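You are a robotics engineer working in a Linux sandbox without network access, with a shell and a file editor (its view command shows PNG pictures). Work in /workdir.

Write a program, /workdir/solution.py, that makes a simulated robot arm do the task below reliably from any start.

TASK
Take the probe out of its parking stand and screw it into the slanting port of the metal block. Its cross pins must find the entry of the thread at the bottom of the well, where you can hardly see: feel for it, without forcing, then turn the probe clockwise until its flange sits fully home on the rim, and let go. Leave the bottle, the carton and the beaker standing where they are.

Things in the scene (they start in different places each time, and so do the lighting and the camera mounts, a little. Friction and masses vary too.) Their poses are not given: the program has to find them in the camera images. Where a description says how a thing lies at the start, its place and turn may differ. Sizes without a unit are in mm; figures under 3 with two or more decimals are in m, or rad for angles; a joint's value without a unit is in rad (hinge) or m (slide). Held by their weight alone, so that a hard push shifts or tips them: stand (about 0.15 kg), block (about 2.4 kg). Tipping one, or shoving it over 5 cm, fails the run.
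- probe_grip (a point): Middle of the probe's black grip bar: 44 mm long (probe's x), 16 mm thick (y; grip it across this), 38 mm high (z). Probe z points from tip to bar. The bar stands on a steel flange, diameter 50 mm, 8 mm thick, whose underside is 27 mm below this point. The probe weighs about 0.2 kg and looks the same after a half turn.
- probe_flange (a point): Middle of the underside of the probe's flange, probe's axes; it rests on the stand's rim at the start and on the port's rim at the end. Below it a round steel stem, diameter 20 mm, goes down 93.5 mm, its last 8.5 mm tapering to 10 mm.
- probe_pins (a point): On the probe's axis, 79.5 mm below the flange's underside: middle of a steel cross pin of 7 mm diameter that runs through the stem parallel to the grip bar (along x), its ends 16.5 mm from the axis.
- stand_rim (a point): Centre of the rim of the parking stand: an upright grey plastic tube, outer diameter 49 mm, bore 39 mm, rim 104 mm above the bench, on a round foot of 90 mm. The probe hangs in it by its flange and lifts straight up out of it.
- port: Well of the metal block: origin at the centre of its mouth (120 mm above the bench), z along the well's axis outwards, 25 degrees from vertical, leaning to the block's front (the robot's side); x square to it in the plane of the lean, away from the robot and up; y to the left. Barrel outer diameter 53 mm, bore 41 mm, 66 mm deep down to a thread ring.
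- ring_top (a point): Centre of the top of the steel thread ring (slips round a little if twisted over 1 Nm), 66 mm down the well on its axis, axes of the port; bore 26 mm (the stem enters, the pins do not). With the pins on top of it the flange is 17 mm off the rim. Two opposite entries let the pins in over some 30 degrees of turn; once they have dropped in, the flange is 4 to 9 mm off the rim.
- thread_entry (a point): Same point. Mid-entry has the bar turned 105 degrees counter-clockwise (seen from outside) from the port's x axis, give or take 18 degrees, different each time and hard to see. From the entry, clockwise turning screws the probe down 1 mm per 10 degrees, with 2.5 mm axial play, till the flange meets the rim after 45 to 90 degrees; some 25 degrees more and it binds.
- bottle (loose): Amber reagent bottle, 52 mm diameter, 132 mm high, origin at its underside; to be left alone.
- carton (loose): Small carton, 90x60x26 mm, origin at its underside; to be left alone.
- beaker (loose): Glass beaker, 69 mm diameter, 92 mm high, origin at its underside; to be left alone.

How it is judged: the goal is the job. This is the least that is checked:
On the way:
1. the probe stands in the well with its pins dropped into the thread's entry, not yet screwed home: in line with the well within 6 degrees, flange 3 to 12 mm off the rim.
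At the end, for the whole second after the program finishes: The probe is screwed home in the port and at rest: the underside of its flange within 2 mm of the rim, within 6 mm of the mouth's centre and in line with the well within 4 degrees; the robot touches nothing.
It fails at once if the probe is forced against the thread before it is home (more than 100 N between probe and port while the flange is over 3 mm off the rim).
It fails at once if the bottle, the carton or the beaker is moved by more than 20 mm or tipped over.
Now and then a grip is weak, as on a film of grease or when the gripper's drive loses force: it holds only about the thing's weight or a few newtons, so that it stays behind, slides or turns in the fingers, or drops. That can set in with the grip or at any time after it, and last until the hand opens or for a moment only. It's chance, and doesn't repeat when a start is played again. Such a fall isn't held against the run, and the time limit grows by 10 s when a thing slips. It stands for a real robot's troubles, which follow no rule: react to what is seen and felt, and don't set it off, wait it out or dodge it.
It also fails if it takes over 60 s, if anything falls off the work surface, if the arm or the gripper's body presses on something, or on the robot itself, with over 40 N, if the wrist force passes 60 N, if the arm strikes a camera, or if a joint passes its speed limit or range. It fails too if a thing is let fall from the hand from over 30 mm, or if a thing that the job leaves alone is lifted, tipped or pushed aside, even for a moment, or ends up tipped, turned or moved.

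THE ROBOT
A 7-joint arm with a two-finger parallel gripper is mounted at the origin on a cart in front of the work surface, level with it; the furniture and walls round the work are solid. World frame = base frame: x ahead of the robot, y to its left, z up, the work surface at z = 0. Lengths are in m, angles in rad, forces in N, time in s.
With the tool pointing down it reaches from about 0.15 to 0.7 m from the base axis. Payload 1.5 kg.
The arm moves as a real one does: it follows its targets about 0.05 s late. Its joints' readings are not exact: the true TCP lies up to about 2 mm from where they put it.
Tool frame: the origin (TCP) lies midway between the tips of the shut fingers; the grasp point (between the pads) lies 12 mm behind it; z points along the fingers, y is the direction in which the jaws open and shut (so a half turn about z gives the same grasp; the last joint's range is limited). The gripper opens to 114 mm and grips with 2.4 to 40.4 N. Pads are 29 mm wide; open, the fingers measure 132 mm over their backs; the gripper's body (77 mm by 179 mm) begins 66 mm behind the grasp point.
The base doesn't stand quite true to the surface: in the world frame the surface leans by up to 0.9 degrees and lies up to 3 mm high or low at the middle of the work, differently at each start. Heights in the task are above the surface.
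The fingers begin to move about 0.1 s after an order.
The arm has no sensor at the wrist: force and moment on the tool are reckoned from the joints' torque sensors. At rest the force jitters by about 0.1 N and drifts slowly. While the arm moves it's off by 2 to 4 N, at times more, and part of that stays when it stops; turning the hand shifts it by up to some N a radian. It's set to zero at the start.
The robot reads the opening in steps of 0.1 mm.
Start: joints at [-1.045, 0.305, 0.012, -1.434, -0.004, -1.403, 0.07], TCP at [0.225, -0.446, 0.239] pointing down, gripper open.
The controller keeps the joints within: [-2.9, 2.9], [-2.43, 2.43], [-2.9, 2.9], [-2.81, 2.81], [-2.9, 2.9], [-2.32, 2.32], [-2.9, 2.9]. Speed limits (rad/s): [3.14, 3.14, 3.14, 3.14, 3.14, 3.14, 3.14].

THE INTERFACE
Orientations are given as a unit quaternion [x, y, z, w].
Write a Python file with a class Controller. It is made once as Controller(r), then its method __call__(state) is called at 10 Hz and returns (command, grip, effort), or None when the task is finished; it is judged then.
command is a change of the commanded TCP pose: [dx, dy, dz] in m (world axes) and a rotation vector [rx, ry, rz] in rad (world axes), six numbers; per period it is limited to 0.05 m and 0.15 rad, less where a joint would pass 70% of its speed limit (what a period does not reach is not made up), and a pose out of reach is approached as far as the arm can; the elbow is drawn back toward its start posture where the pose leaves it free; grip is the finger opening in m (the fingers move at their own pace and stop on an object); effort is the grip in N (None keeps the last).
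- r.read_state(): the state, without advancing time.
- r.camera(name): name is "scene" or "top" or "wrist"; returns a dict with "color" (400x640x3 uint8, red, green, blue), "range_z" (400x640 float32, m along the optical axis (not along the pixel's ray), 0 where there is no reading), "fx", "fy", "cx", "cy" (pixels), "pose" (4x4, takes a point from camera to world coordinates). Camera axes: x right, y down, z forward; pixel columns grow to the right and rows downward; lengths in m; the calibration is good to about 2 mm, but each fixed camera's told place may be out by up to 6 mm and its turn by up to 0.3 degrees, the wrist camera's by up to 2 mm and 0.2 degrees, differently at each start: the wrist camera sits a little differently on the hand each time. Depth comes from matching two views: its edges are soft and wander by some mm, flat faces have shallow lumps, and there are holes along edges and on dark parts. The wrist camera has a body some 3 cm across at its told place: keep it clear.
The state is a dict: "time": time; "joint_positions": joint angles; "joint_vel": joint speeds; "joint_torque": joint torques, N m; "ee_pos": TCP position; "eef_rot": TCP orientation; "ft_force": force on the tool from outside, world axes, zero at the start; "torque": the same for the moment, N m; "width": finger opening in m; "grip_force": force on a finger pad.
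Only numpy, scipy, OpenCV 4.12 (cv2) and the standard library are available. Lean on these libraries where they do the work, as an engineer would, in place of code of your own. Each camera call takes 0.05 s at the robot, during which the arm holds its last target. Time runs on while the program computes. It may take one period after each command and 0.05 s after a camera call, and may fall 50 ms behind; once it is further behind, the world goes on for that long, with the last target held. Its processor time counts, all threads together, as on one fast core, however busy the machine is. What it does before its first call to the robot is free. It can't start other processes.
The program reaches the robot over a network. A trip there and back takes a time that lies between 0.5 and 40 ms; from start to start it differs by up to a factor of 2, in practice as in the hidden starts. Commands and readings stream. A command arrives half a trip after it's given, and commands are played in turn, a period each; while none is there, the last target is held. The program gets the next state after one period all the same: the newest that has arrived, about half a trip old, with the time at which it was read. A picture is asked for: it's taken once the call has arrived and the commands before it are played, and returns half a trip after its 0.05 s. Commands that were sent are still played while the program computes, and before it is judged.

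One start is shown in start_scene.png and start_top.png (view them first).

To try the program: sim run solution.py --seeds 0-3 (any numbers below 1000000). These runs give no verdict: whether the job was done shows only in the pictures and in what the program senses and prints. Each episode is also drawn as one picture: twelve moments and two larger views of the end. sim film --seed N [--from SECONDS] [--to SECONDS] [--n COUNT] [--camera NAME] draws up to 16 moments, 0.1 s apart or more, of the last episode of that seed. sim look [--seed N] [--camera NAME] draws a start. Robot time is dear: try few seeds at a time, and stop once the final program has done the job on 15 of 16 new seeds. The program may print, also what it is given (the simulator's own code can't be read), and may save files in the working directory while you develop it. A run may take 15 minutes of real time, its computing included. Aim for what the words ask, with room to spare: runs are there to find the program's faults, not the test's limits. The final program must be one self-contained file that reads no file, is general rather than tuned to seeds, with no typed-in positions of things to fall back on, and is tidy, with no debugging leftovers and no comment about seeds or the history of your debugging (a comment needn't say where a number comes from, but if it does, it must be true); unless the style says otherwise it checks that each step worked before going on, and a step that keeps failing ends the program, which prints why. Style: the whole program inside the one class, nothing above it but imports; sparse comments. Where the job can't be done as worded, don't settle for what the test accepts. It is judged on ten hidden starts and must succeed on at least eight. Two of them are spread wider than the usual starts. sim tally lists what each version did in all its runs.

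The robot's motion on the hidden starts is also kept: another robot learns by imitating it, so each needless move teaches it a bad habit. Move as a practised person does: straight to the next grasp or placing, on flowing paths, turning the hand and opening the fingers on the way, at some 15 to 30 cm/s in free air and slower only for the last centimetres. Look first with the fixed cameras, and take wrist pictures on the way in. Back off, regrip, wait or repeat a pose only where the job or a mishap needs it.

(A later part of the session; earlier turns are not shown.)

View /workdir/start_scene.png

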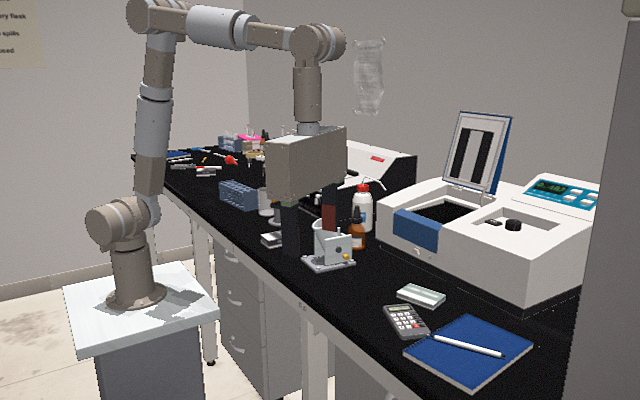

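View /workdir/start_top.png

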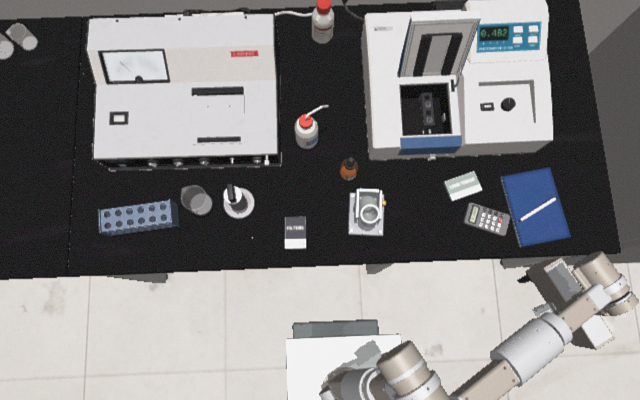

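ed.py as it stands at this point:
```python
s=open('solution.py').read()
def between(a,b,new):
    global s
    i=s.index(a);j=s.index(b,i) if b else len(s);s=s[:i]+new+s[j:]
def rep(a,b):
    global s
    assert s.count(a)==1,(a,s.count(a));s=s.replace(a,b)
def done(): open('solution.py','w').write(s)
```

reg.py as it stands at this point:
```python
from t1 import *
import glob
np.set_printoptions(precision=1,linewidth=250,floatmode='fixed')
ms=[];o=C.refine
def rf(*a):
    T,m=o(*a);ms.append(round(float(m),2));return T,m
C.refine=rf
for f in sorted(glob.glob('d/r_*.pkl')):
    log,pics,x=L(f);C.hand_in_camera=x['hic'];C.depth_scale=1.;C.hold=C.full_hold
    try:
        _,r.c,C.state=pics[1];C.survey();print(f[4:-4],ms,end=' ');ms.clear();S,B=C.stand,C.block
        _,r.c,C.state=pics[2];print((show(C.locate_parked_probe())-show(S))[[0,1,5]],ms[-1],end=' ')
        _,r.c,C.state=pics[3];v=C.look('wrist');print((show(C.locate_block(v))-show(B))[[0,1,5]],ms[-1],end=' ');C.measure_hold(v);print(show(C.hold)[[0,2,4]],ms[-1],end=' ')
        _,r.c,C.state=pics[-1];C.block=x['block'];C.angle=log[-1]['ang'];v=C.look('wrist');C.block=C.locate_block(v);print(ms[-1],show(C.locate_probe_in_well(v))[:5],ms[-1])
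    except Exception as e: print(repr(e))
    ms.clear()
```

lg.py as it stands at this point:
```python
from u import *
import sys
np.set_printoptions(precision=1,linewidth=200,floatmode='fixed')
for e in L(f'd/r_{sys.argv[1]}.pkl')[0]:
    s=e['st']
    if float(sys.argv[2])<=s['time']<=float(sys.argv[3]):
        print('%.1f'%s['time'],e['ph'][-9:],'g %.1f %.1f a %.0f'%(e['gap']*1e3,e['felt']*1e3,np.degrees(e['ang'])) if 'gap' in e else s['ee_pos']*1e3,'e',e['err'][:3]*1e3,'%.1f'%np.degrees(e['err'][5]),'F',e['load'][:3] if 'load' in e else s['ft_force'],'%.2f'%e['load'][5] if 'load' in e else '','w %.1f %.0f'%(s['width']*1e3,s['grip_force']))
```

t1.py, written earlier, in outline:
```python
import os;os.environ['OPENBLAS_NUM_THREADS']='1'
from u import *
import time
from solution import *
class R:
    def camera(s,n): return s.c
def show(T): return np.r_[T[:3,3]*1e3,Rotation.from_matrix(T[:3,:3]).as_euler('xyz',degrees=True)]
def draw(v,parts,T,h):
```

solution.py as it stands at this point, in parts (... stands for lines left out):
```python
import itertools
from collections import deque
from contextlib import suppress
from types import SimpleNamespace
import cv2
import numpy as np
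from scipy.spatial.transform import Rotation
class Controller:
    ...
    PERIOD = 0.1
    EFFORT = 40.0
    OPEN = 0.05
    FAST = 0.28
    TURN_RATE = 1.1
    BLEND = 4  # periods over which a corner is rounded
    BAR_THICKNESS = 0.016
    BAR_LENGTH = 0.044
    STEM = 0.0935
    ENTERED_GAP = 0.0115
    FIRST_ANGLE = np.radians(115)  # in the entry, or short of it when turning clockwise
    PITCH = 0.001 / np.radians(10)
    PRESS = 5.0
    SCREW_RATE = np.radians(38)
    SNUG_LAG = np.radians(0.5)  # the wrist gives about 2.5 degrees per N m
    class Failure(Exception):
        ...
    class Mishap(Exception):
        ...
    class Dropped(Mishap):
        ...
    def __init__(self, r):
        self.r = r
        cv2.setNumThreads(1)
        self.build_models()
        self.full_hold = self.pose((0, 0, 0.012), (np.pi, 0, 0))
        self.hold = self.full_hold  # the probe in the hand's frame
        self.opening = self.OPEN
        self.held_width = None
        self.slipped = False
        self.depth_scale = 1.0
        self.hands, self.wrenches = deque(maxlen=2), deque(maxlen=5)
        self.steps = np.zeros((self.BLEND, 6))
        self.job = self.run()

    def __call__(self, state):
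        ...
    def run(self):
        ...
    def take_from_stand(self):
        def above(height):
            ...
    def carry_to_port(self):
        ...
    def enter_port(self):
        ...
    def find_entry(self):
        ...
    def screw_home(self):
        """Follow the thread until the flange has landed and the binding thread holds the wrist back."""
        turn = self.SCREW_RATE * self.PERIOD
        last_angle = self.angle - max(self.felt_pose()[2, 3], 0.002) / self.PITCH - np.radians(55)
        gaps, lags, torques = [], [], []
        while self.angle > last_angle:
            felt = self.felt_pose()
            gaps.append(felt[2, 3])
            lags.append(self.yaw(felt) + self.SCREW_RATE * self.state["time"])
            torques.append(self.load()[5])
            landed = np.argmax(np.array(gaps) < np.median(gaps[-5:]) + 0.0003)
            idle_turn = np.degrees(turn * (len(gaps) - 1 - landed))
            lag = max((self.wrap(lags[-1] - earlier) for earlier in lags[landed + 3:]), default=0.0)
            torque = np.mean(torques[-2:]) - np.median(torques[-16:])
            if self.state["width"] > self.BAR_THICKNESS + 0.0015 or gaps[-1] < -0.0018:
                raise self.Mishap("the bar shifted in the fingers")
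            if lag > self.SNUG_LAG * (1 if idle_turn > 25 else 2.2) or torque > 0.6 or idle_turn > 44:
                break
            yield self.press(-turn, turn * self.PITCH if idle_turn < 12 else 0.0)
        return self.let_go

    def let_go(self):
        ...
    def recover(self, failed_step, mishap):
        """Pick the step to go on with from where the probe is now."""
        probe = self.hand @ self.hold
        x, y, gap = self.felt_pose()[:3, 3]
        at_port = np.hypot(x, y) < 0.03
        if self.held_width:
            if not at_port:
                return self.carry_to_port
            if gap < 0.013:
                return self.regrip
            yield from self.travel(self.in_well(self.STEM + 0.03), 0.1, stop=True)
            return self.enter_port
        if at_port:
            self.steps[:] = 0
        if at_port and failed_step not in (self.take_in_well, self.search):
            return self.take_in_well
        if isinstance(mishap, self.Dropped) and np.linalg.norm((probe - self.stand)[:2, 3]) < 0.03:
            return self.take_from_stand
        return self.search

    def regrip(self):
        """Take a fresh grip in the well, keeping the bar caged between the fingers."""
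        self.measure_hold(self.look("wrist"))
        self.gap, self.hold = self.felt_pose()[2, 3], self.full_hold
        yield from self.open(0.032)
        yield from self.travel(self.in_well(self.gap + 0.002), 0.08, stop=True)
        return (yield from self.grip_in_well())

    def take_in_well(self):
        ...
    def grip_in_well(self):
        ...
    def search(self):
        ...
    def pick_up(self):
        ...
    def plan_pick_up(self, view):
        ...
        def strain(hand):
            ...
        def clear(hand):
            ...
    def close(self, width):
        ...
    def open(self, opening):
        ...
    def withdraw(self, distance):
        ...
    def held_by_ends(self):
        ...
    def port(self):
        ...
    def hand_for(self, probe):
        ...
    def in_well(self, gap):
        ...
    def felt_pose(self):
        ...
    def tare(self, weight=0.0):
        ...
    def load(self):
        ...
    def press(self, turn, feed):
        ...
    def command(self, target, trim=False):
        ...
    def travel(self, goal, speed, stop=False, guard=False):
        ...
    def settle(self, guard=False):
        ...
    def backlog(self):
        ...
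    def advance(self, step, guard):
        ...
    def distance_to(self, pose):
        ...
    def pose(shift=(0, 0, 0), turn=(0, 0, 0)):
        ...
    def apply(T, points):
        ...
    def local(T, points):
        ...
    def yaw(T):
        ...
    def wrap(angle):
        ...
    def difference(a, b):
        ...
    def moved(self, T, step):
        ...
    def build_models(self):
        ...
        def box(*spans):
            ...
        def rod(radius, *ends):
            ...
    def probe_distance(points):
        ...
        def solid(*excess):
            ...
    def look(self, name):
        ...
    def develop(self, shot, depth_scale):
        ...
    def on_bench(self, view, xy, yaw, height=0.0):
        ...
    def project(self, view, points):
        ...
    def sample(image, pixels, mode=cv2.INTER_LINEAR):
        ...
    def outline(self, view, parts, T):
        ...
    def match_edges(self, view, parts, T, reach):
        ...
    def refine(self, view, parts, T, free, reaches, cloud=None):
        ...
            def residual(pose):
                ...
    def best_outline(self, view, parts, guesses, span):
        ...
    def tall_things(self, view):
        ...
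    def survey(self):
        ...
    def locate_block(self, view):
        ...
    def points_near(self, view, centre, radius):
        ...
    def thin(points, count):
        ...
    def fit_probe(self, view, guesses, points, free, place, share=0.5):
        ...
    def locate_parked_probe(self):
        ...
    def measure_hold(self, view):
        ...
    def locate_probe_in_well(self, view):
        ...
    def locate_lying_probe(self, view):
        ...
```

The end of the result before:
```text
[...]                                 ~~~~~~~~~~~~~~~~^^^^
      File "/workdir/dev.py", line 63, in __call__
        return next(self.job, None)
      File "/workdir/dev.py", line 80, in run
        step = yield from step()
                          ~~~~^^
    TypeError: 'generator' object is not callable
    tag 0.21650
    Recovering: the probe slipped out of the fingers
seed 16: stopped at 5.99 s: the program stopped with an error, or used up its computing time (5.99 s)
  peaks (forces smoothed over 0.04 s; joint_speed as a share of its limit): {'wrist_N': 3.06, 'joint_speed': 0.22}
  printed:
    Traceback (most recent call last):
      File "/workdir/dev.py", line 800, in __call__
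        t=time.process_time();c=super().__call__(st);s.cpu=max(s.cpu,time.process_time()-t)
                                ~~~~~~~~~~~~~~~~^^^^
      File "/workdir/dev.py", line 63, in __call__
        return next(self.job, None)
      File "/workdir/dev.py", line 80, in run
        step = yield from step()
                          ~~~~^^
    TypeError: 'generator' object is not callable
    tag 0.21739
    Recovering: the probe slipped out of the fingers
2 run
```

```bash
cd /workdir; cat > e6.py <<'E'
from ed import *
rep("""            if gap < 0.013:
                return self.regrip
            yield from self.travel(self.in_well(self.STEM + 0.03), 0.1, stop=True)
            return self.enter_port
""","""            return self.regrip if gap < 0.013 and not self.held_by_ends else self.back_out
""")
rep("    def regrip(self):","""    def back_out(self):
        yield from self.travel(self.in_well(self.STEM + 0.03), 0.1, stop=True)
        return self.enter_port

    def regrip(self):""")
rep("self.hold = self.full_hold  # the","self.hold = self.first_hold = self.full_hold  # the")
done()
E
python3 e6.py; python3 reg.py | tail -5; ./inj 13 carry 3 999 0 2.4 | tee o; grep -q Traceback o || ./inj 14 enter_port 13 3 0.019 40 | tee o; grep -q Traceback o || ./inj 16 carry 9 3 0.02 40
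```

```text
0.24067 [0.95, 0.72, 0.93] [-9.1 -0.9  0.0] 0.76 [-5.6  0.6 -0.1] 0.99 [2.1 9.6 0.0] 0.49 0.98 [0.1 0.7 0.3 0.7 0.4] 0.51
0.24372 [0.96, 0.76] [-3.4  0.1  0.4] 0.55 [-1.6 -2.4  0.1] 1.0 [ 1.5 10.7  0.4] 0.55 0.93 [0.2 0.7 0.2 0.0 0.3] 0.49
0.25255 [0.79, 0.93] [-5.9 -1.4  1.7] 0.72 [-6.0 -0.6  0.3] 0.99 [ 2.6 10.2  0.1] 0.5 0.89 [-0.3 -1.6  0.5  0.9  0.3] 0.29
0.25443 [0.94, 0.7] [ 0.7 -0.8  0.1] 0.78 [4.7 2.5 0.3] 0.99 [ 1.5 11.1  0.3] 0.47 0.94 [-1.4 -0.5  0.3 -0.8 -0.1] 0.57
0.25726 [0.67, 0.98] [ 1.4 -3.2  2.3] 0.73 [ 0.3 -8.9  0.1] 0.99 [ 1.9 10.9  0.2] 0.55 0.99 [-0.0  0.1  0.3 -0.5  0.7] 0.57
seed 13: ran (18.43 s)
  peaks (forces smoothed over 0.04 s; joint_speed as a share of its limit): {'wrist_N': 10.0, 'joint_speed': 0.38}
  printed:
    tag 0.25255
      block [494.6, 108.0, 1.9, 0.2, 0.6, -6.8] m 0.99
      hold [2.3, 0.7, 16.2, 180.0, 0.2, 0.0] True m 0.50
      block [494.8, 107.6, 2.0, 0.2, 0.6, -6.9] m 0.99
      hold [2.1, 0.7, 16.2, 180.0, 0.1, 0.0] False m 0.48
      hold [2.1, 0.4, 16.1, 180.0, 0.2, 0.0] False m 0.29
      hold [2.0, 0.5, 14.3, 180.0, -0.6, 0.0] False m 0.29
      block [493.8, 105.8, 1.6, 0.1, 0.6, -6.9] m 0.98
      well [1.8, 1.2, 0.3, -0.4, 0.0, -3.4] m 0.54
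    The probe is home.
    0.0 take_from_stand [177.6 115] | 3.2 close [-40.9 115] | 3.7 take_from_stand [-42.1 115] | 4.5 carry_to_port [62.2 115] | 6.9 enter_port [156.1 90] | 9.7 find_entry [24.6 115] | 11.3 open [12.2 115] | 11.7 regrip [12.2 115] | 12.1 close [10.5 115] | 12.4 grip_in_well [8.0 115] | 12.9 screw_home [7.8 111] | 16.1 open [0.3 -7] | 16.4 withdraw [-0.2 -7] | 17.1  [58.5 -7]
    scale 0.9997 Mz 0.25 q7 1.27 stand [534.1, -81.3, 105.3, -0.2, 0.7, -27.1] cpu 0.045
1 run
seed 14: ran (18.3 s)
  peaks (forces smoothed over 0.04 s; joint_speed as a share of its limit): {'wrist_N': 24.49, 'joint_speed': 0.53}
  printed:
    tag 0.20689
      block [458.1, 211.1, -1.1, -0.5, -0.2, 10.2] m 1.00
      hold [2.9, 0.1, 10.2, 180.0, 0.5, 0.0] False m 0.45
    Recovering: the probe slipped out of the fingers
      block [458.0, 211.4, -0.8, -0.4, -0.1, 10.2] m 0.99
      well [-12.0, 1.9, 5.6, -4.3, 9.4, 133.3] m 0.41
      well [-9.3, 1.7, 5.9, -5.0, 9.2, 134.5] m 0.43
      hold [-0.2, 0.1, 11.4, 180.0, -0.6, -0.0] False m 0.27
      block [457.4, 211.6, -1.2, -0.3, -0.1, 10.1] m 0.94
      well [-3.4, 0.9, 0.4, 0.1, 0.1, 28.6] m 0.41
    The probe is home.
    0.0 take_from_stand [230.4 115] | 3.1 close [9.0 115] | 3.6 take_from_stand [7.9 115] | 4.4 carry_to_port [112.6 115] | 6.3 enter_port [174.7 115] | 8.3 withdraw [42.3 115] | 8.7 take_in_well [43.8 80] | 11.9 close [6.1 134] | 12.4 grip_in_well [6.1 134] | 13.1 screw_home [8.2 131] | 15.9 open [0.5 28] | 16.2 withdraw [0.2 28] | 16.9  [60.2 28]
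    scale 1.0027 Mz 0.19 q7 1.64 stand [438.8, -105.8, 105.3, -0.2, -0.1, 20.9] cpu 0.058
1 run
seed 16: ran (27.68 s)
  peaks (forces smoothed over 0.04 s; joint_speed as a share of its limit): {'wrist_N': 8.2, 'joint_speed': 0.63}
  printed:
    tag 0.21739
    Recovering: the probe slipped out of the fingers
      block [424.4, 236.0, 3.5, -0.5, 0.3, -4.5] m 0.96
      lying [404.9, 65.5, 28.8, 79.8, 11.1, -117.0]
      grasp [383.5, 76.6, 28.1, -167.8, -24.3, -32.1] [22.1, 0.0, 9.5, -125.0, 0.0, 90.0] 270.0
      hold [24.3, -0.1, 9.5, -124.5, 0.0, 90.0] False m 0.23
      block [425.2, 234.2, 3.0, -0.5, 0.2, -4.5] m 0.93
      well [-11.6, -2.1, 1.9, -4.9, -3.5, 60.1] m 0.51
      well [-11.8, -1.7, 1.7, -4.5, -3.7, 59.9] m 0.52
      hold [1.7, -0.5, 10.9, 180.0, -0.2, -0.0] False m 0.30
      block [424.8, 235.9, 2.6, -0.5, 0.3, -5.6] m 0.95
      well [0.3, 0.2, 0.5, -0.6, 0.3, 9.5] m 0.58
    The probe is home.
    0.0 take_from_stand [151.8 115] | 3.2 close [-81.3 115] | 3.7 take_from_stand [-82.2 115] | 4.5 carry_to_port [21.6 115] | 6.0 open [127.1 115] | 6.5 search [136.3 115] | 8.8 pick_up [96.7 270] | 12.1 close [-85.3 270] | 12.5 pick_up [-85.9 270] | 13.7 carry_to_port [90.5 270] | 14.9 enter_port [153.1 270] | 17.1 find_entry [25.0 270] | 18.1 open [16.5 270] | 18.4 withdraw [15.3 270] | 18.9 take_in_well [59.7 80] | 22.4 close [1.6 60] | 22.9 grip_in_well [1.8 60] | 23.8 screw_home [2.0 59] | 25.3 open [0.5 6] | 25.6 withdraw [-0.1 6] | 26.3  [59.1 6]
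    scale 0.9992 Mz 0.79 q7 2.31 stand [560.8, -132.2, 109.6, -0.4, 0.3, -16.6] cpu 0.051
1 run
```

```bash
cd /workdir; cat > e7.py <<'E'
from ed import *
rep("        last_angle = self.angle - max(self.felt_pose()[2, 3], 0.002) / self.PITCH - np.radians(55)\n","        last_angle = self.angle - np.radians(80)\n")
rep("            landed = np.argmax","            if gaps[-1] > 0.0025:\n                last_angle = self.angle - np.radians(80)\n            landed = np.argmax")
rep("while self.angle > last_angle:","while self.angle > max(last_angle, self.half_turn - np.radians(60)):")
done()
E
python3 e7.py
cat > h.txt <<'E'
Logged.half_turn=property(lambda s:-np.pi,lambda s,v:None)
E
./go 8 h.txt | tee o
echo "Logged.FIRST_ANGLE=np.radians(145)" > h.txt; grep -q Traceback o || { ./go 7 h.txt; ./inj 15 carry 9 3 0.02 40; ./inj 17 carry 12 1 0.0162 40; }; python3 lg.py 0.23172 9.8 13
```

```text
seed 8: ran (15.83 s)
  peaks (forces smoothed over 0.04 s; joint_speed as a share of its limit): {'wrist_N': 8.63, 'joint_speed': 0.24}
  printed:
    tag 0.22287
      block [463.5, -128.0, 0.7, 0.2, 0.6, 8.1] m 0.96
      hold [2.3, -0.8, 10.0, 180.0, 0.0, 0.0] False m 0.56
      block [464.5, -127.3, 1.0, 0.2, 0.4, 5.8] m 0.99
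      well [-1.3, -0.4, 0.3, 0.2, -0.4, 173.6] m 0.42
    The probe is home.
    0.0 take_from_stand [205.8 -65] | 3.7 close [-20.2 -65] | 4.2 take_from_stand [-21.6 -65] | 5.0 carry_to_port [83.3 -65] | 6.2 enter_port [168.5 -65] | 8.7 find_entry [25.1 -65] | 10.2 screw_home [9.4 -69] | 13.5 open [0.7 -190] | 13.8 withdraw [-1.2 -190] | 14.5  [60.1 -190]
    scale 1.0001 Mz 0.80 q7 2.65 stand [434.1, 119.9, 105.2, -0.5, 0.4, -34.0] cpu 0.043
1 run
seed 7: ran (17.52 s)
  peaks (forces smoothed over 0.04 s; joint_speed as a share of its limit): {'wrist_N': 8.52, 'joint_speed': 0.3}
  printed:
    tag 0.23172
      block [421.1, 251.0, 3.1, 0.5, -0.4, -7.6] m 0.92
      hold [3.1, -0.9, 10.1, 180.0, 0.5, 0.0] False m 0.45
      block [419.9, 253.1, 3.3, 0.6, -0.0, -7.9] m 0.99
      well [1.6, 0.7, 0.5, -0.6, -0.1, -3.2] m 0.56
    The probe is home.
    0.0 take_from_stand [141.1 145] | 2.9 close [-77.0 145] | 3.4 take_from_stand [-78.3 145] | 4.2 carry_to_port [25.3 145] | 7.1 enter_port [164.8 145] | 9.3 find_entry [24.7 145] | 11.7 screw_home [10.3 123] | 15.2 open [1.3 -6] | 15.4 withdraw [0.2 -6] | 16.1  [57.3 -6]
    scale 0.9980 Mz 0.34 q7 1.36 stand [508.4, -189.8, 103.0, 0.7, 0.4, -34.0] cpu 0.043
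1 run
seed 15: ran (29.62 s)
  peaks (forces smoothed over 0.04 s; joint_speed as a share of its limit): {'wrist_N': 8.56, 'joint_speed': 0.59}
  printed:
    tag 0.21650
    Recovering: the probe slipped out of the fingers
      block [452.7, -168.5, -2.7, 0.8, 0.4, -13.3] m 0.97
      lying [365.0, -135.5, 22.0, 80.7, 11.1, -37.9]
      grasp [350.0, -154.3, 21.0, -167.7, -25.2, 46.8] [22.1, 0.0, 9.5, -125.0, 0.0, 90.0] 270.0
      hold [21.6, -1.0, 9.4, -124.9, 0.0, 90.0] False m 0.17
      block [451.0, -170.0, -4.4, 0.6, 0.3, -12.9] m 0.93
      well [-12.1, -1.4, 2.3, -7.2, -0.9, 79.1] m 0.51
      well [-12.2, -1.6, 1.9, -7.5, -0.4, 79.8] m 0.50
      hold [0.4, -2.2, 11.5, 180.0, -0.5, 0.0] False m 0.31
      block [451.9, -168.0, -3.7, 0.8, 0.4, -13.4] m 0.95
      well [-1.3, -0.3, 0.0, -0.6, 0.4, 21.5] m 0.59
    The probe is home.
    0.0 take_from_stand [165.4 115] | 3.9 close [22.8 115] | 4.4 take_from_stand [21.4 115] | 5.2 carry_to_port [125.7 115] | 6.7 open [166.4 115] | 7.2 search [166.5 115] | 9.9 pick_up [103.1 270] | 13.3 close [-46.7 270] | 13.7 pick_up [-47.9 270] | 14.9 carry_to_port [131.1 270] | 16.4 enter_port [158.5 270] | 19.0 find_entry [24.8 270] | 20.0 open [15.3 270] | 20.3 withdraw [13.4 270] | 20.8 take_in_well [59.4 80] | 24.2 close [2.2 80] | 24.7 grip_in_well [1.9 80] | 25.6 screw_home [2.4 76] | 27.2 open [0.3 19] | 27.5 withdraw [-0.1 19] | 28.2  [59.9 19]
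    scale 1.0006 Mz 0.41 q7 1.90 stand [448.9, 178.1, 105.1, 0.7, 0.2, 4.5] cpu 0.053
1 run
seed 17: ran (16.64 s)
  peaks (forces smoothed over 0.04 s; joint_speed as a share of its limit): {'wrist_N': 7.27, 'joint_speed': 0.66}
  printed:
    tag 0.23279
      block [507.1, -196.8, -1.2, 0.9, -0.1, -3.8] m 1.00
      hold [2.3, -0.6, 10.1, 180.0, -0.2, 0.0] False m 0.48
      block [508.6, -197.4, -0.1, 0.9, 0.0, -4.6] m 0.96
      well [-3.7, -2.3, 0.3, -0.1, 0.4, 15.7] m 0.56
    The probe is home.
    0.0 take_from_stand [214.7 115] | 3.9 close [21.2 115] | 4.4 take_from_stand [19.9 115] | 5.2 carry_to_port [124.5 115] | 7.7 enter_port [157.9 115] | 9.9 find_entry [24.8 115] | 11.6 screw_home [6.6 111] | 14.3 open [0.7 12] | 14.6 withdraw [-1.4 12] | 15.3  [59.7 12]
    scale 0.9983 Mz 0.61 q7 2.59 stand [469.0, 188.8, 108.4, 0.5, 0.3, -29.3] cpu 0.060
1 run
9.8 ind_entry g 17.8 19.4 a 145 e [ 0.8  0.6 -0.2] 0.0 F [ 0.9 -1.3  0.9] 0.09 w 15.8 40
9.9 ind_entry g 16.8 18.3 a 145 e [ 0.9  0.8 -0.1] 0.0 F [1.3 0.3 1.1] -0.01 w 15.8 40
10.1 ind_entry g 16.9 17.9 a 143 e [ 1.3  0.5 -0.6] -0.1 F [ 1.4 -0.2  7.3] -0.03 w 15.8 40
10.2 ind_entry g 17.1 17.8 a 141 e [ 1.1  0.4 -0.5] -1.7 F [-0.6 -1.0  8.0] 0.02 w 15.8 40
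10.2 ind_entry g 17.2 17.8 a 139 e [ 0.8  0.1 -0.4] -1.5 F [-0.7 -0.9  6.4] 0.00 w 15.8 40
10.3 ind_entry g 17.2 17.8 a 137 e [ 0.5 -0.2 -0.4] -1.3 F [ 0.2 -0.8  4.1] 0.05 w 15.8 40
10.4 ind_entry g 17.2 17.8 a 135 e [ 0.4 -0.5 -0.5] -1.3 F [-0.4  2.1  4.9] -0.13 w 15.8 40
10.6 ind_entry g 17.1 17.8 a 133 e [ 0.2 -0.7 -0.6] -1.4 F [-0.3  0.1  3.8] 0.02 w 15.8 40
10.7 ind_entry g 17.1 17.8 a 131 e [ 0.1 -0.9 -0.7] -1.4 F [ 0.6 -0.2  4.7] 0.05 w 15.8 40
10.8 ind_entry g 16.1 17.2 a 131 e [ 0.8 -0.1  0.2] -1.3 F [-1.3 -0.9  1.5] 0.08 w 15.8 40
10.8 ind_entry g 15.1 16.4 a 131 e [1.1 0.3 0.1] -0.1 F [0.3 0.5 1.8] -0.01 w 15.8 40
10.9 ind_entry g 15.0 15.7 a 129 e [ 1.2  0.3 -0.2] 0.0 F [-0.0  0.9  4.2] -0.11 w 15.8 40
11.1 ind_entry g 14.9 15.2 a 127 e [0.9 0.3 0.2] -1.0 F [-1.5 -0.3  3.5] -0.04 w 15.8 40
11.2 ind_entry g 14.0 14.7 a 127 e [0.7 0.5 0.5] -1.1 F [-0.5 -0.5  2.1] 0.03 w 15.8 40
11.2 ind_entry g 12.9 14.2 a 127 e [0.9 0.7 0.2] -0.1 F [-0.7 -0.4  0.8] 0.04 w 15.8 40
11.3 ind_entry g 11.8 13.2 a 127 e [0.9 0.9 0.1] 0.0 F [ 0.7 -1.5 -0.0] 0.07 w 15.8 40
11.4 ind_entry g 10.7 12.1 a 127 e [ 0.8  1.0 -0.0] 0.1 F [ 0.4 -1.5 -0.2] 0.06 w 15.8 40
11.6 ind_entry g 9.5 11.1 a 127 e [ 0.8  0.9 -0.1] 0.1 F [ 0.3 -2.1 -0.7] 0.09 w 15.8 40
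11.7 crew_home g 9.1 10.3 a 123 e [ 0.9  0.8 -0.5] 0.1 F [ 0.3 -2.2  3.6] 0.08 w 15.8 40
11.8 crew_home g 8.9 10.1 a 119 e [ 0.7  0.4 -0.9] -2.0 F [-1.6 -1.3  7.5] -0.01 w 15.8 40
11.8 crew_home g 8.6 10.0 a 116 e [ 0.4  0.0 -1.1] -2.2 F [-2.5 -0.5  6.7] -0.01 w 15.8 40
11.9 crew_home g 8.2 9.9 a 112 e [ 0.1 -0.4 -1.5] -2.2 F [-2.2 -1.7  5.7] 0.09 w 15.8 40
12.1 crew_home g 8.4 9.8 a 108 e [-0.3 -0.8 -1.8] -2.2 F [-2.0 -1.2  8.0] 0.09 w 15.8 40
12.2 crew_home g 8.4 9.6 a 104 e [-0.4 -1.2 -1.5] -2.3 F [-1.4 -1.5  5.4] 0.13 w 15.8 40
12.2 crew_home g 8.3 9.4 a 100 e [-0.3 -1.5 -1.2] -2.3 F [-0.2  0.2  2.1] 0.03 w 15.8 40
12.3 crew_home g 8.1 9.1 a 97 e [-0.3 -1.5 -1.0] -2.3 F [-1.9  0.5  2.1] 0.10 w 15.8 40
12.4 crew_home g 7.5 8.8 a 93 e [-0.4 -1.4 -0.9] -2.3 F [-0.9 -0.3  2.0] 0.11 w 15.8 40
12.6 crew_home g 6.9 8.4 a 89 e [-0.5 -1.4 -1.1] -2.3 F [-1.0  2.1  0.5] 0.01 w 15.8 40
12.7 crew_home g 6.4 8.0 a 85 e [-0.5 -1.5 -1.4] -2.3 F [0.1 1.9 2.6] -0.01 w 15.8 40
12.8 crew_home g 5.8 7.5 a 81 e [-0.5 -1.8 -1.4] -2.3 F [0.2 1.7 2.5] -0.03 w 15.8 40
12.8 crew_home g 5.2 7.0 a 78 e [-0.5 -2.0 -1.5] -2.4 F [-0.6  1.8  0.6] 0.03 w 15.8 40
12.9 crew_home g 4.7 6.6 a 74 e [-0.5 -2.2 -1.7] -2.4 F [-1.4  1.2  3.1] 0.08 w 15.8 40
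```

```bash
cd /workdir; cat > t7.py <<'E'
from t1 import *
import sys
np.set_printoptions(precision=1,linewidth=250,floatmode='fixed')
for t in sys.argv[1:]:
    log,pics,x=L(f'd/r_{t}.pkl');C.stand,C.block,C.hand_in_camera,C.depth_scale=x['stand'],x['block'],x['hic'],x['scale']
    _,r.c,C.state=pics[3];v=C.look('wrist');C.block=C.locate_block(v);C.measure_hold(v);print(t)
    for a,e in list(zip(log,log[1:]))[-42:-4]:
        s=e['st'];C.hand=C.pose(s['ee_pos'],Rotation.from_quat(s['eef_rot']).as_rotvec())
        print(e['ph'][-5:],show(C.felt_pose()),e['shift']*1e3,e['load'][:3],'%.2f %.1f'%(e['load'][5],np.degrees(e['err'][5])),'%.0f %.0f'%(s['width']*1e3,s['grip_force']),(s['joint_positions']-a['st']['joint_positions'])[:6]*1e3)
    _,r.c,C.state=pics[-1];v=C.look('wrist');C.angle=e['ang'];T=C.locate_probe_in_well(v);print(show(T));draw(v,C.probe_parts,C.port@T,80)
save('a.png',2)
E
python3 t7.py 0.23279 0.23956
```

View /workdir/a.png

```text
0.23279
entry [  0.0  -0.1  10.6  -0.0   0.0 115.0] [-0.1  0.2] [ 0.1  0.1 -0.7] 0.01 0.0 16 40 [-2.4  1.7  3.2 -0.8 -0.4  2.7]
entry [  0.0  -0.1   9.5  -0.0   0.0 115.0] [-0.1  0.2] [-0.0 -0.1  0.0] -0.03 0.0 16 40 [-2.3  1.7  3.2 -0.8 -0.4  2.7]
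entry [  0.0  -0.0   8.4  -0.0   0.0 115.0] [-0.1  0.2] [ 0.2 -0.9 -0.8] -0.17 0.0 16 40 [-2.2  1.7  3.1 -0.8 -0.3  2.7]
entry [  0.0  -0.0   7.3  -0.0   0.0 115.0] [-0.1  0.2] [ 0.2 -1.2 -1.0] -0.23 0.0 16 40 [-2.1  1.7  3.0 -0.7 -0.3  2.7]
_home [ -0.5  -1.0   6.5   0.1   0.1 115.1] [-0.1  0.3] [0.0 0.1 3.5] -0.04 -0.1 16 40 [-2.3  1.3  2.4 -0.5 -4.5  1.5]
_home [ -0.3  -1.5   6.3   0.1   0.1 113.5] [-0.0  0.4] [-0.6  0.4  7.2] -0.08 -2.1 16 40 [-0.7  0.9 -0.7  0.2  2.3  1.3]
_home [ -0.5  -2.3   5.9  -0.0   0.1 109.5] [0.0 0.6] [0.8 0.2 6.3] -0.09 -1.8 16 40 [ 4.0  1.9 -8.7  0.1  9.7  1.6]
_home [ -0.6  -2.4   5.5  -0.1   0.2 105.7] [0.1 0.9] [1.2 0.7 6.2] 0.12 -1.8 16 40 [ 7.7  1.8 -9.5  0.1  5.0  1.7]
_home [ -0.9  -2.3   5.1  -0.1   0.2 101.8] [0.2 1.1] [ 2.0 -1.1  7.8] -0.13 -1.8 16 40 [ 7.8  1.8 -9.5  0.1  5.1  1.0]
_home [-1.0 -2.2  4.8 -0.1  0.2 98.0] [0.3 1.3] [1.4 0.3 4.9] 0.17 -1.8 16 40 [ 7.7  1.9 -9.2  0.6  4.9  0.2]
_home [-1.0 -1.9  4.4 -0.1  0.2 94.2] [0.4 1.5] [ 1.0 -0.6  6.1] 0.00 -1.8 16 40 [ 7.6  2.0 -8.9  0.8  4.9  0.1]
_home [-0.9 -1.7  4.0 -0.1  0.2 90.4] [0.5 1.7] [ 0.8 -0.3  6.0] 0.05 -1.8 16 40 [ 7.4  2.0 -8.5  0.9  4.8  0.3]
_home [-1.0 -1.6  3.7 -0.1  0.2 86.6] [0.6 1.9] [-0.2 -0.5  4.3] 0.04 -1.8 16 40 [ 7.2  2.0 -8.4  0.8  4.6  0.1]
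_home [-1.0 -1.4  3.3 -0.1  0.2 82.8] [0.7 2.0] [0.3 1.3 4.6] 0.40 -1.8 16 40 [ 6.9  2.0 -8.2  0.8  4.6  0.1]
_home [-0.9 -1.3  2.9 -0.1  0.2 79.0] [0.8 2.2] [ 0.8 -0.8  6.0] 0.10 -1.8 16 40 [ 6.7  2.0 -7.9  0.8  4.4  0.4]
_home [-0.8 -1.3  2.5 -0.1  0.2 75.3] [0.8 2.3] [-0.3 -1.3  4.9] -0.07 -1.8 16 40 [ 6.6  2.0 -7.6  0.8  4.2  0.5]
_home [-0.9 -1.3  2.1 -0.1  0.2 71.5] [0.9 2.4] [ 0.7 -0.9  4.9] 0.12 -1.8 16 40 [ 6.4  1.9 -7.4  0.6  3.5  0.2]
_home [-1.0 -1.3  1.8 -0.1  0.2 67.7] [1.0 2.5] [-0.9 -0.1  4.7] 0.08 -1.8 16 40 [ 6.3  1.9 -7.2  0.6  3.3  0.3]
_home [-1.0 -1.4  1.4 -0.1  0.3 64.0] [1.1 2.7] [-0.8 -0.2  5.0] 0.12 -1.9 16 40 [ 6.1  1.9 -7.1  0.6  3.2  0.5]
_home [-0.9 -1.5  1.0 -0.1  0.3 60.3] [1.2 2.8] [-1.0 -1.0  4.1] -0.04 -1.9 16 40 [ 6.0  1.9 -6.8  0.6  2.9  0.6]
_home [-0.9 -1.7  0.8 -0.1  0.3 56.6] [1.3 3.0] [ 0.7 -0.1  6.9] 0.33 -2.0 16 40 [ 5.9  1.7 -6.8  0.8  2.2  0.1]
_home [-1.0 -2.1  0.8 -0.2  0.4 53.3] [1.4 3.0] [-0.2  0.3  7.1] 0.34 -2.5 16 40 [ 5.6  1.4 -7.2  0.7  3.1 -0.2]
_home [-1.0 -2.3  0.8 -0.2  0.4 49.5] [1.5 3.0] [-0.0 -0.7  8.4] 0.32 -2.5 16 40 [ 5.4  1.3 -7.0  0.7  3.6 -0.3]
_home [-1.1 -2.8  0.8 -0.3  0.4 45.7] [1.5 3.0] [-0.5  0.5  9.1] 0.38 -2.4 16 40 [ 5.2  1.4 -7.2  0.7  3.8 -0.2]
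_home [-1.2 -3.3  0.8 -0.3  0.4 41.8] [1.5 3.0] [-1.7 -0.3  7.0] 0.14 -2.3 16 40 [ 5.2  1.2 -7.0  0.5  3.6  0.1]
_home [-1.2 -3.3  0.8 -0.3  0.4 38.0] [1.5 3.0] [-1.0 -0.2  6.2] 0.34 -2.3 16 40 [ 5.2  0.8 -6.0  0.2  3.0  0.0]
_home [-1.3 -3.2  0.8 -0.4  0.4 34.2] [1.5 3.0] [-1.5  0.6  6.5] 0.29 -2.4 16 40 [ 5.1  0.9 -5.9  0.2  2.9 -0.3]
_home [-1.5 -2.9  0.8 -0.3  0.3 30.5] [1.5 3.0] [-1.4 -1.5  7.7] 0.27 -2.4 16 40 [ 5.0  0.8 -5.4  0.2  2.8 -0.9]
_home [-1.7 -2.4  0.8 -0.3  0.3 26.8] [1.5 3.0] [-1.3 -0.1  7.8] 0.39 -2.5 16 40 [ 4.9  0.7 -5.0  0.1  2.5 -1.0]
_home [-1.7 -2.5  0.8 -0.3  0.3 23.1] [1.5 3.0] [-1.1 -0.0  4.8] 0.52 -2.7 16 40 [ 4.9  0.8 -5.4  0.3  2.0  0.1]
_home [-1.7 -3.0  0.8 -0.4  0.3 19.5] [1.5 3.0] [-1.2 -0.7  6.1] 0.58 -2.7 16 40 [ 4.5  1.0 -5.7  0.2  2.1  0.5]
/open [-1.5 -3.0  0.7 -0.5  0.3 15.7] [1.5 3.0] [-0.9 -0.3  6.2] 0.59 -2.8 16 40 [ 4.6  1.0 -4.9  0.5  2.4  0.4]
/open [-1.3 -3.0  0.7 -0.5  0.3 13.4] [1.5 3.0] [-0.6  0.6  4.6] 0.61 -0.6 16 40 [ 1.4  0.3 -1.4  0.2  0.5  0.1]
/open [-1.1 -0.5 -0.2 -0.2  0.3 12.5] [1.5 3.0] [-0.8  0.9  1.5] 0.46 0.0 21 0 [-3.4  0.1  7.5 -0.1  0.1 -2.0]
hdraw [ 0.4  3.7 -1.4  0.2  0.2 12.0] [1.5 3.0] [ 0.1 -0.9  0.6] 0.47 0.3 32 0 [-1.9 -0.1  9.6 -0.1  1.5  0.1]
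hdraw [ 1.5  6.3 -0.2  0.3  0.1 12.5] [1.5 3.0] [-0.7  2.5  0.2] 0.29 -0.2 43 0 [-1.9 -4.4  8.2 -0.0 -6.9 -2.7]
hdraw [ 1.5  4.8  6.1  0.2  0.1 12.5] [1.5 3.0] [-0.8  0.8 -1.0] 0.39 -0.2 49 0 [ -4.5 -13.4   2.3  -0.1 -12.9  -9.8]
hdraw [ 0.8  3.9 15.7  0.1  0.1 12.5] [1.5 3.0] [-2.2  1.7  1.1] 0.05 -0.1 50 0 [ -2.9 -20.3   0.4  -0.0 -16.1 -17.5]
[-1.6 -2.7  0.5 -0.4  0.6 15.0]
0.23956
entry [ -0.0  -0.1  11.0  -0.0   0.1 115.0] [-0.1  0.0] [-0.4  0.5 -0.6] 0.06 0.0 16 40 [-2.0  1.7  2.5 -0.8 -0.0  2.6]
entry [ -0.0  -0.1   9.9  -0.0   0.1 115.0] [-0.1  0.0] [0.4 0.1 0.9] 0.03 0.0 16 40 [-1.9  1.8  2.5 -0.7  0.0  2.7]
entry [ -0.0  -0.1   8.8  -0.0   0.1 115.0] [-0.1  0.0] [0.1 0.3 0.8] 0.05 0.0 16 40 [-1.8  1.8  2.4 -0.8  0.0  2.6]
entry [ -0.0  -0.1   7.8  -0.0   0.1 115.0] [-0.1  0.0] [-0.2  0.7  0.3] 0.11 0.0 16 40 [-1.8  1.7  2.3 -0.7 -0.0  2.6]
entry [ -0.2  -0.3   6.9   0.0   0.1 115.0] [-0.1  0.1] [-0.4  1.0  1.9] 0.14 0.0 16 40 [-1.8  1.5  2.1 -0.5 -0.3  1.8]
_home [ -0.3  -1.0   6.6   0.0   0.1 114.9] [-0.0  0.1] [-1.0  1.2  6.6] -0.02 0.1 16 40 [-3.3  0.7  1.9 -0.1  0.6  0.6]
_home [ -0.1  -1.2   6.3   0.0   0.2 113.4] [-0.0  0.3] [-1.2  2.3  9.7] 0.20 -2.0 16 40 [ 1.4  0.7 -1.6  0.1  0.3  1.4]
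_home [ -0.1  -1.8   6.0  -0.0   0.3 109.7] [-0.0  0.4] [-1.4  2.3  7.8] 0.19 -2.0 16 40 [ 7.0  1.6 -9.0  0.1  4.0  2.3]
_home [ -0.4  -2.1   5.6  -0.1   0.3 105.9] [0.0 0.6] [-0.6  1.0  6.5] 0.07 -2.0 16 40 [ 7.7  1.8 -9.4  0.1  4.0  1.6]
_home [ -0.7  -2.2   5.2  -0.1   0.3 102.0] [0.1 0.8] [-0.6  1.5  7.3] 0.14 -1.9 16 40 [ 7.8  1.8 -9.1  0.1  3.9  1.4]
_home [-1.0 -2.2  4.9 -0.1  0.3 98.2] [0.2 1.0] [-1.2  1.6  5.7] 0.11 -1.9 16 40 [ 7.8  1.8 -9.1  0.2  3.9  0.8]
_home [-1.1 -2.1  4.5 -0.1  0.3 94.4] [0.3 1.2] [0.8 0.5 6.5] 0.15 -1.9 16 40 [ 7.7  1.9 -8.6  0.7  3.7  0.4]
_home [-1.1 -1.9  4.1 -0.1  0.3 90.6] [0.4 1.4] [ 0.7 -0.2  7.9] 0.04 -1.9 16 40 [ 7.6  2.0 -8.3  0.9  3.7  0.5]
_home [-1.1 -1.8  3.8 -0.1  0.3 86.8] [0.5 1.6] [-0.0  1.6  6.2] 0.25 -1.9 16 40 [ 7.4  2.0 -8.1  0.8  3.5  0.2]
_home [-1.3 -1.6  3.4 -0.1  0.3 83.0] [0.6 1.8] [0.8 0.5 5.6] 0.26 -1.9 16 40 [ 7.2  1.9 -7.9  0.8  3.5  0.1]
_home [-1.3 -1.4  3.1 -0.1  0.3 79.2] [0.7 1.9] [-1.4  0.1  4.4] -0.07 -1.9 16 40 [ 7.0  1.9 -7.6  0.9  3.6  0.2]
_home [-1.2 -1.2  2.7 -0.1  0.3 75.4] [0.9 2.0] [-1.0  1.2  4.7] 0.12 -1.9 16 40 [ 6.8  2.0 -7.2  1.0  3.4  0.5]
_home [-1.1 -1.1  2.3 -0.0  0.4 71.7] [1.0 2.1] [-1.7  2.6  5.3] 0.16 -2.0 16 40 [ 6.5  2.0 -6.6  1.0  1.6  0.2]
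_home [-1.1 -1.0  1.9 -0.0  0.4 68.1] [1.1 2.2] [-0.7  2.4  5.8] 0.33 -2.2 16 40 [ 6.4  1.9 -6.1  1.0  0.6  0.2]
_home [-1.1 -1.0  1.6 -0.0  0.4 64.4] [1.2 2.3] [-2.3  1.0  4.6] -0.00 -2.2 16 40 [ 6.3  1.9 -6.7  0.9  2.6  0.3]
_home [-1.0 -0.9  1.2 -0.1  0.4 60.6] [1.3 2.4] [-0.9  3.0  5.8] 0.34 -2.2 16 40 [ 6.1  2.0 -6.8  0.8  3.4  0.5]
_home [-1.2 -0.9  0.9 -0.1  0.5 56.8] [1.4 2.5] [-0.4  1.7  7.4] 0.44 -2.2 16 40 [ 5.9  1.8 -6.8  0.9  3.3 -0.3]
_home [-1.4 -1.1  0.8 -0.0  0.5 53.5] [1.5 2.6] [-1.8  1.8  8.4] 0.30 -2.7 16 40 [ 5.9  1.4 -7.4  0.9  3.4 -0.9]
_home [-1.7 -1.3  0.8 -0.1  0.5 49.7] [1.7 2.7] [-2.2  3.6  9.4] 0.41 -2.7 16 40 [ 5.9  1.3 -7.3  0.7  3.2 -0.6]
_home [-1.8 -1.6  0.8 -0.1  0.5 45.8] [1.9 2.8] [-2.3  1.9 10.3] 0.39 -2.6 16 40 [ 5.8  1.3 -7.2  0.8  2.9 -0.3]
_home [-1.9 -1.9  0.8 -0.1  0.5 42.0] [2.0 3.0] [-1.4  2.9 10.6] 0.62 -2.6 16 40 [ 5.8  1.3 -7.1  0.9  2.7 -0.2]
_home [-1.9 -2.2  0.9 -0.2  0.6 38.2] [2.2 3.3] [-1.9  3.7  7.6] 0.54 -2.5 16 40 [ 5.8  1.2 -6.9  0.7  2.2  0.0]
_home [-2.0 -2.3  0.9 -0.2  0.6 34.3] [2.4 3.5] [-2.2  2.8  7.0] 0.50 -2.5 16 40 [ 5.8  1.1 -6.4  0.7  1.8 -0.4]
_home [-2.2 -2.1  0.9 -0.2  0.6 30.5] [2.6 3.7] [-2.9  3.1  7.0] 0.42 -2.5 16 40 [ 5.7  1.1 -6.0  0.8  2.0 -1.0]
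_home [-2.3 -1.7  0.9 -0.2  0.6 26.8] [2.9 3.9] [-3.4  2.9  6.9] 0.47 -2.6 16 40 [ 5.7  1.0 -5.5  0.7  1.8 -1.3]
_home [-2.4 -1.6  0.9 -0.3  0.6 23.3] [3.1 4.0] [-2.9  2.5  6.5] 0.75 -2.8 16 40 [ 5.4  1.1 -5.5  0.8  1.1 -0.5]
/open [-1.7 -0.9  0.5 -0.3  0.6 19.9] [3.1 4.0] [-3.1  2.4  4.9] 0.81 -3.2 16 40 [ 5.2  1.4 -3.0  0.9 -0.2  1.0]
/open [-1.3 -0.6  0.4 -0.4  0.6 17.6] [3.1 4.0] [-1.7  4.5  2.8] 0.89 -1.1 16 40 [ 1.8  0.6 -0.8  0.5 -0.3  0.4]
/open [ 0.1  1.8 -0.1 -0.1  0.4 16.2] [3.1 4.0] [-2.0  3.5  1.6] 0.38 0.1 21 0 [-4.0  0.0  6.3  1.1  6.5 -1.0]
et_go [ 2.1  7.9 -1.2  0.3  0.2 16.0] [3.1 4.0] [-0.9  4.4  1.0] 0.51 0.0 32 0 [ 0.5 -0.3 11.4  0.6  0.2 -0.9]
et_go [ 2.0  6.8  0.5  0.3  0.3 16.2] [3.1 4.0] [-0.2  4.3  0.5] 0.62 -0.1 43 0 [-5.7 -4.3  5.5 -0.1 -8.2 -3.1]
et_go [ 2.7  4.7  7.1  0.1  0.2 16.2] [3.1 4.0] [-0.5  3.2  1.0] 0.63 -0.0 49 0 [ -5.0 -13.5   2.1   1.7 -11.5 -10.7]
et_go [ 3.1  3.3 17.1 -0.1  0.1 16.2] [3.1 4.0] [-0.9  5.1 -0.3] 0.44 0.0 50 0 [ -2.8 -20.6   0.4   2.7 -14.9 -19.0]
[-1.4 -0.5  0.2 -0.9  0.3 18.4]
```

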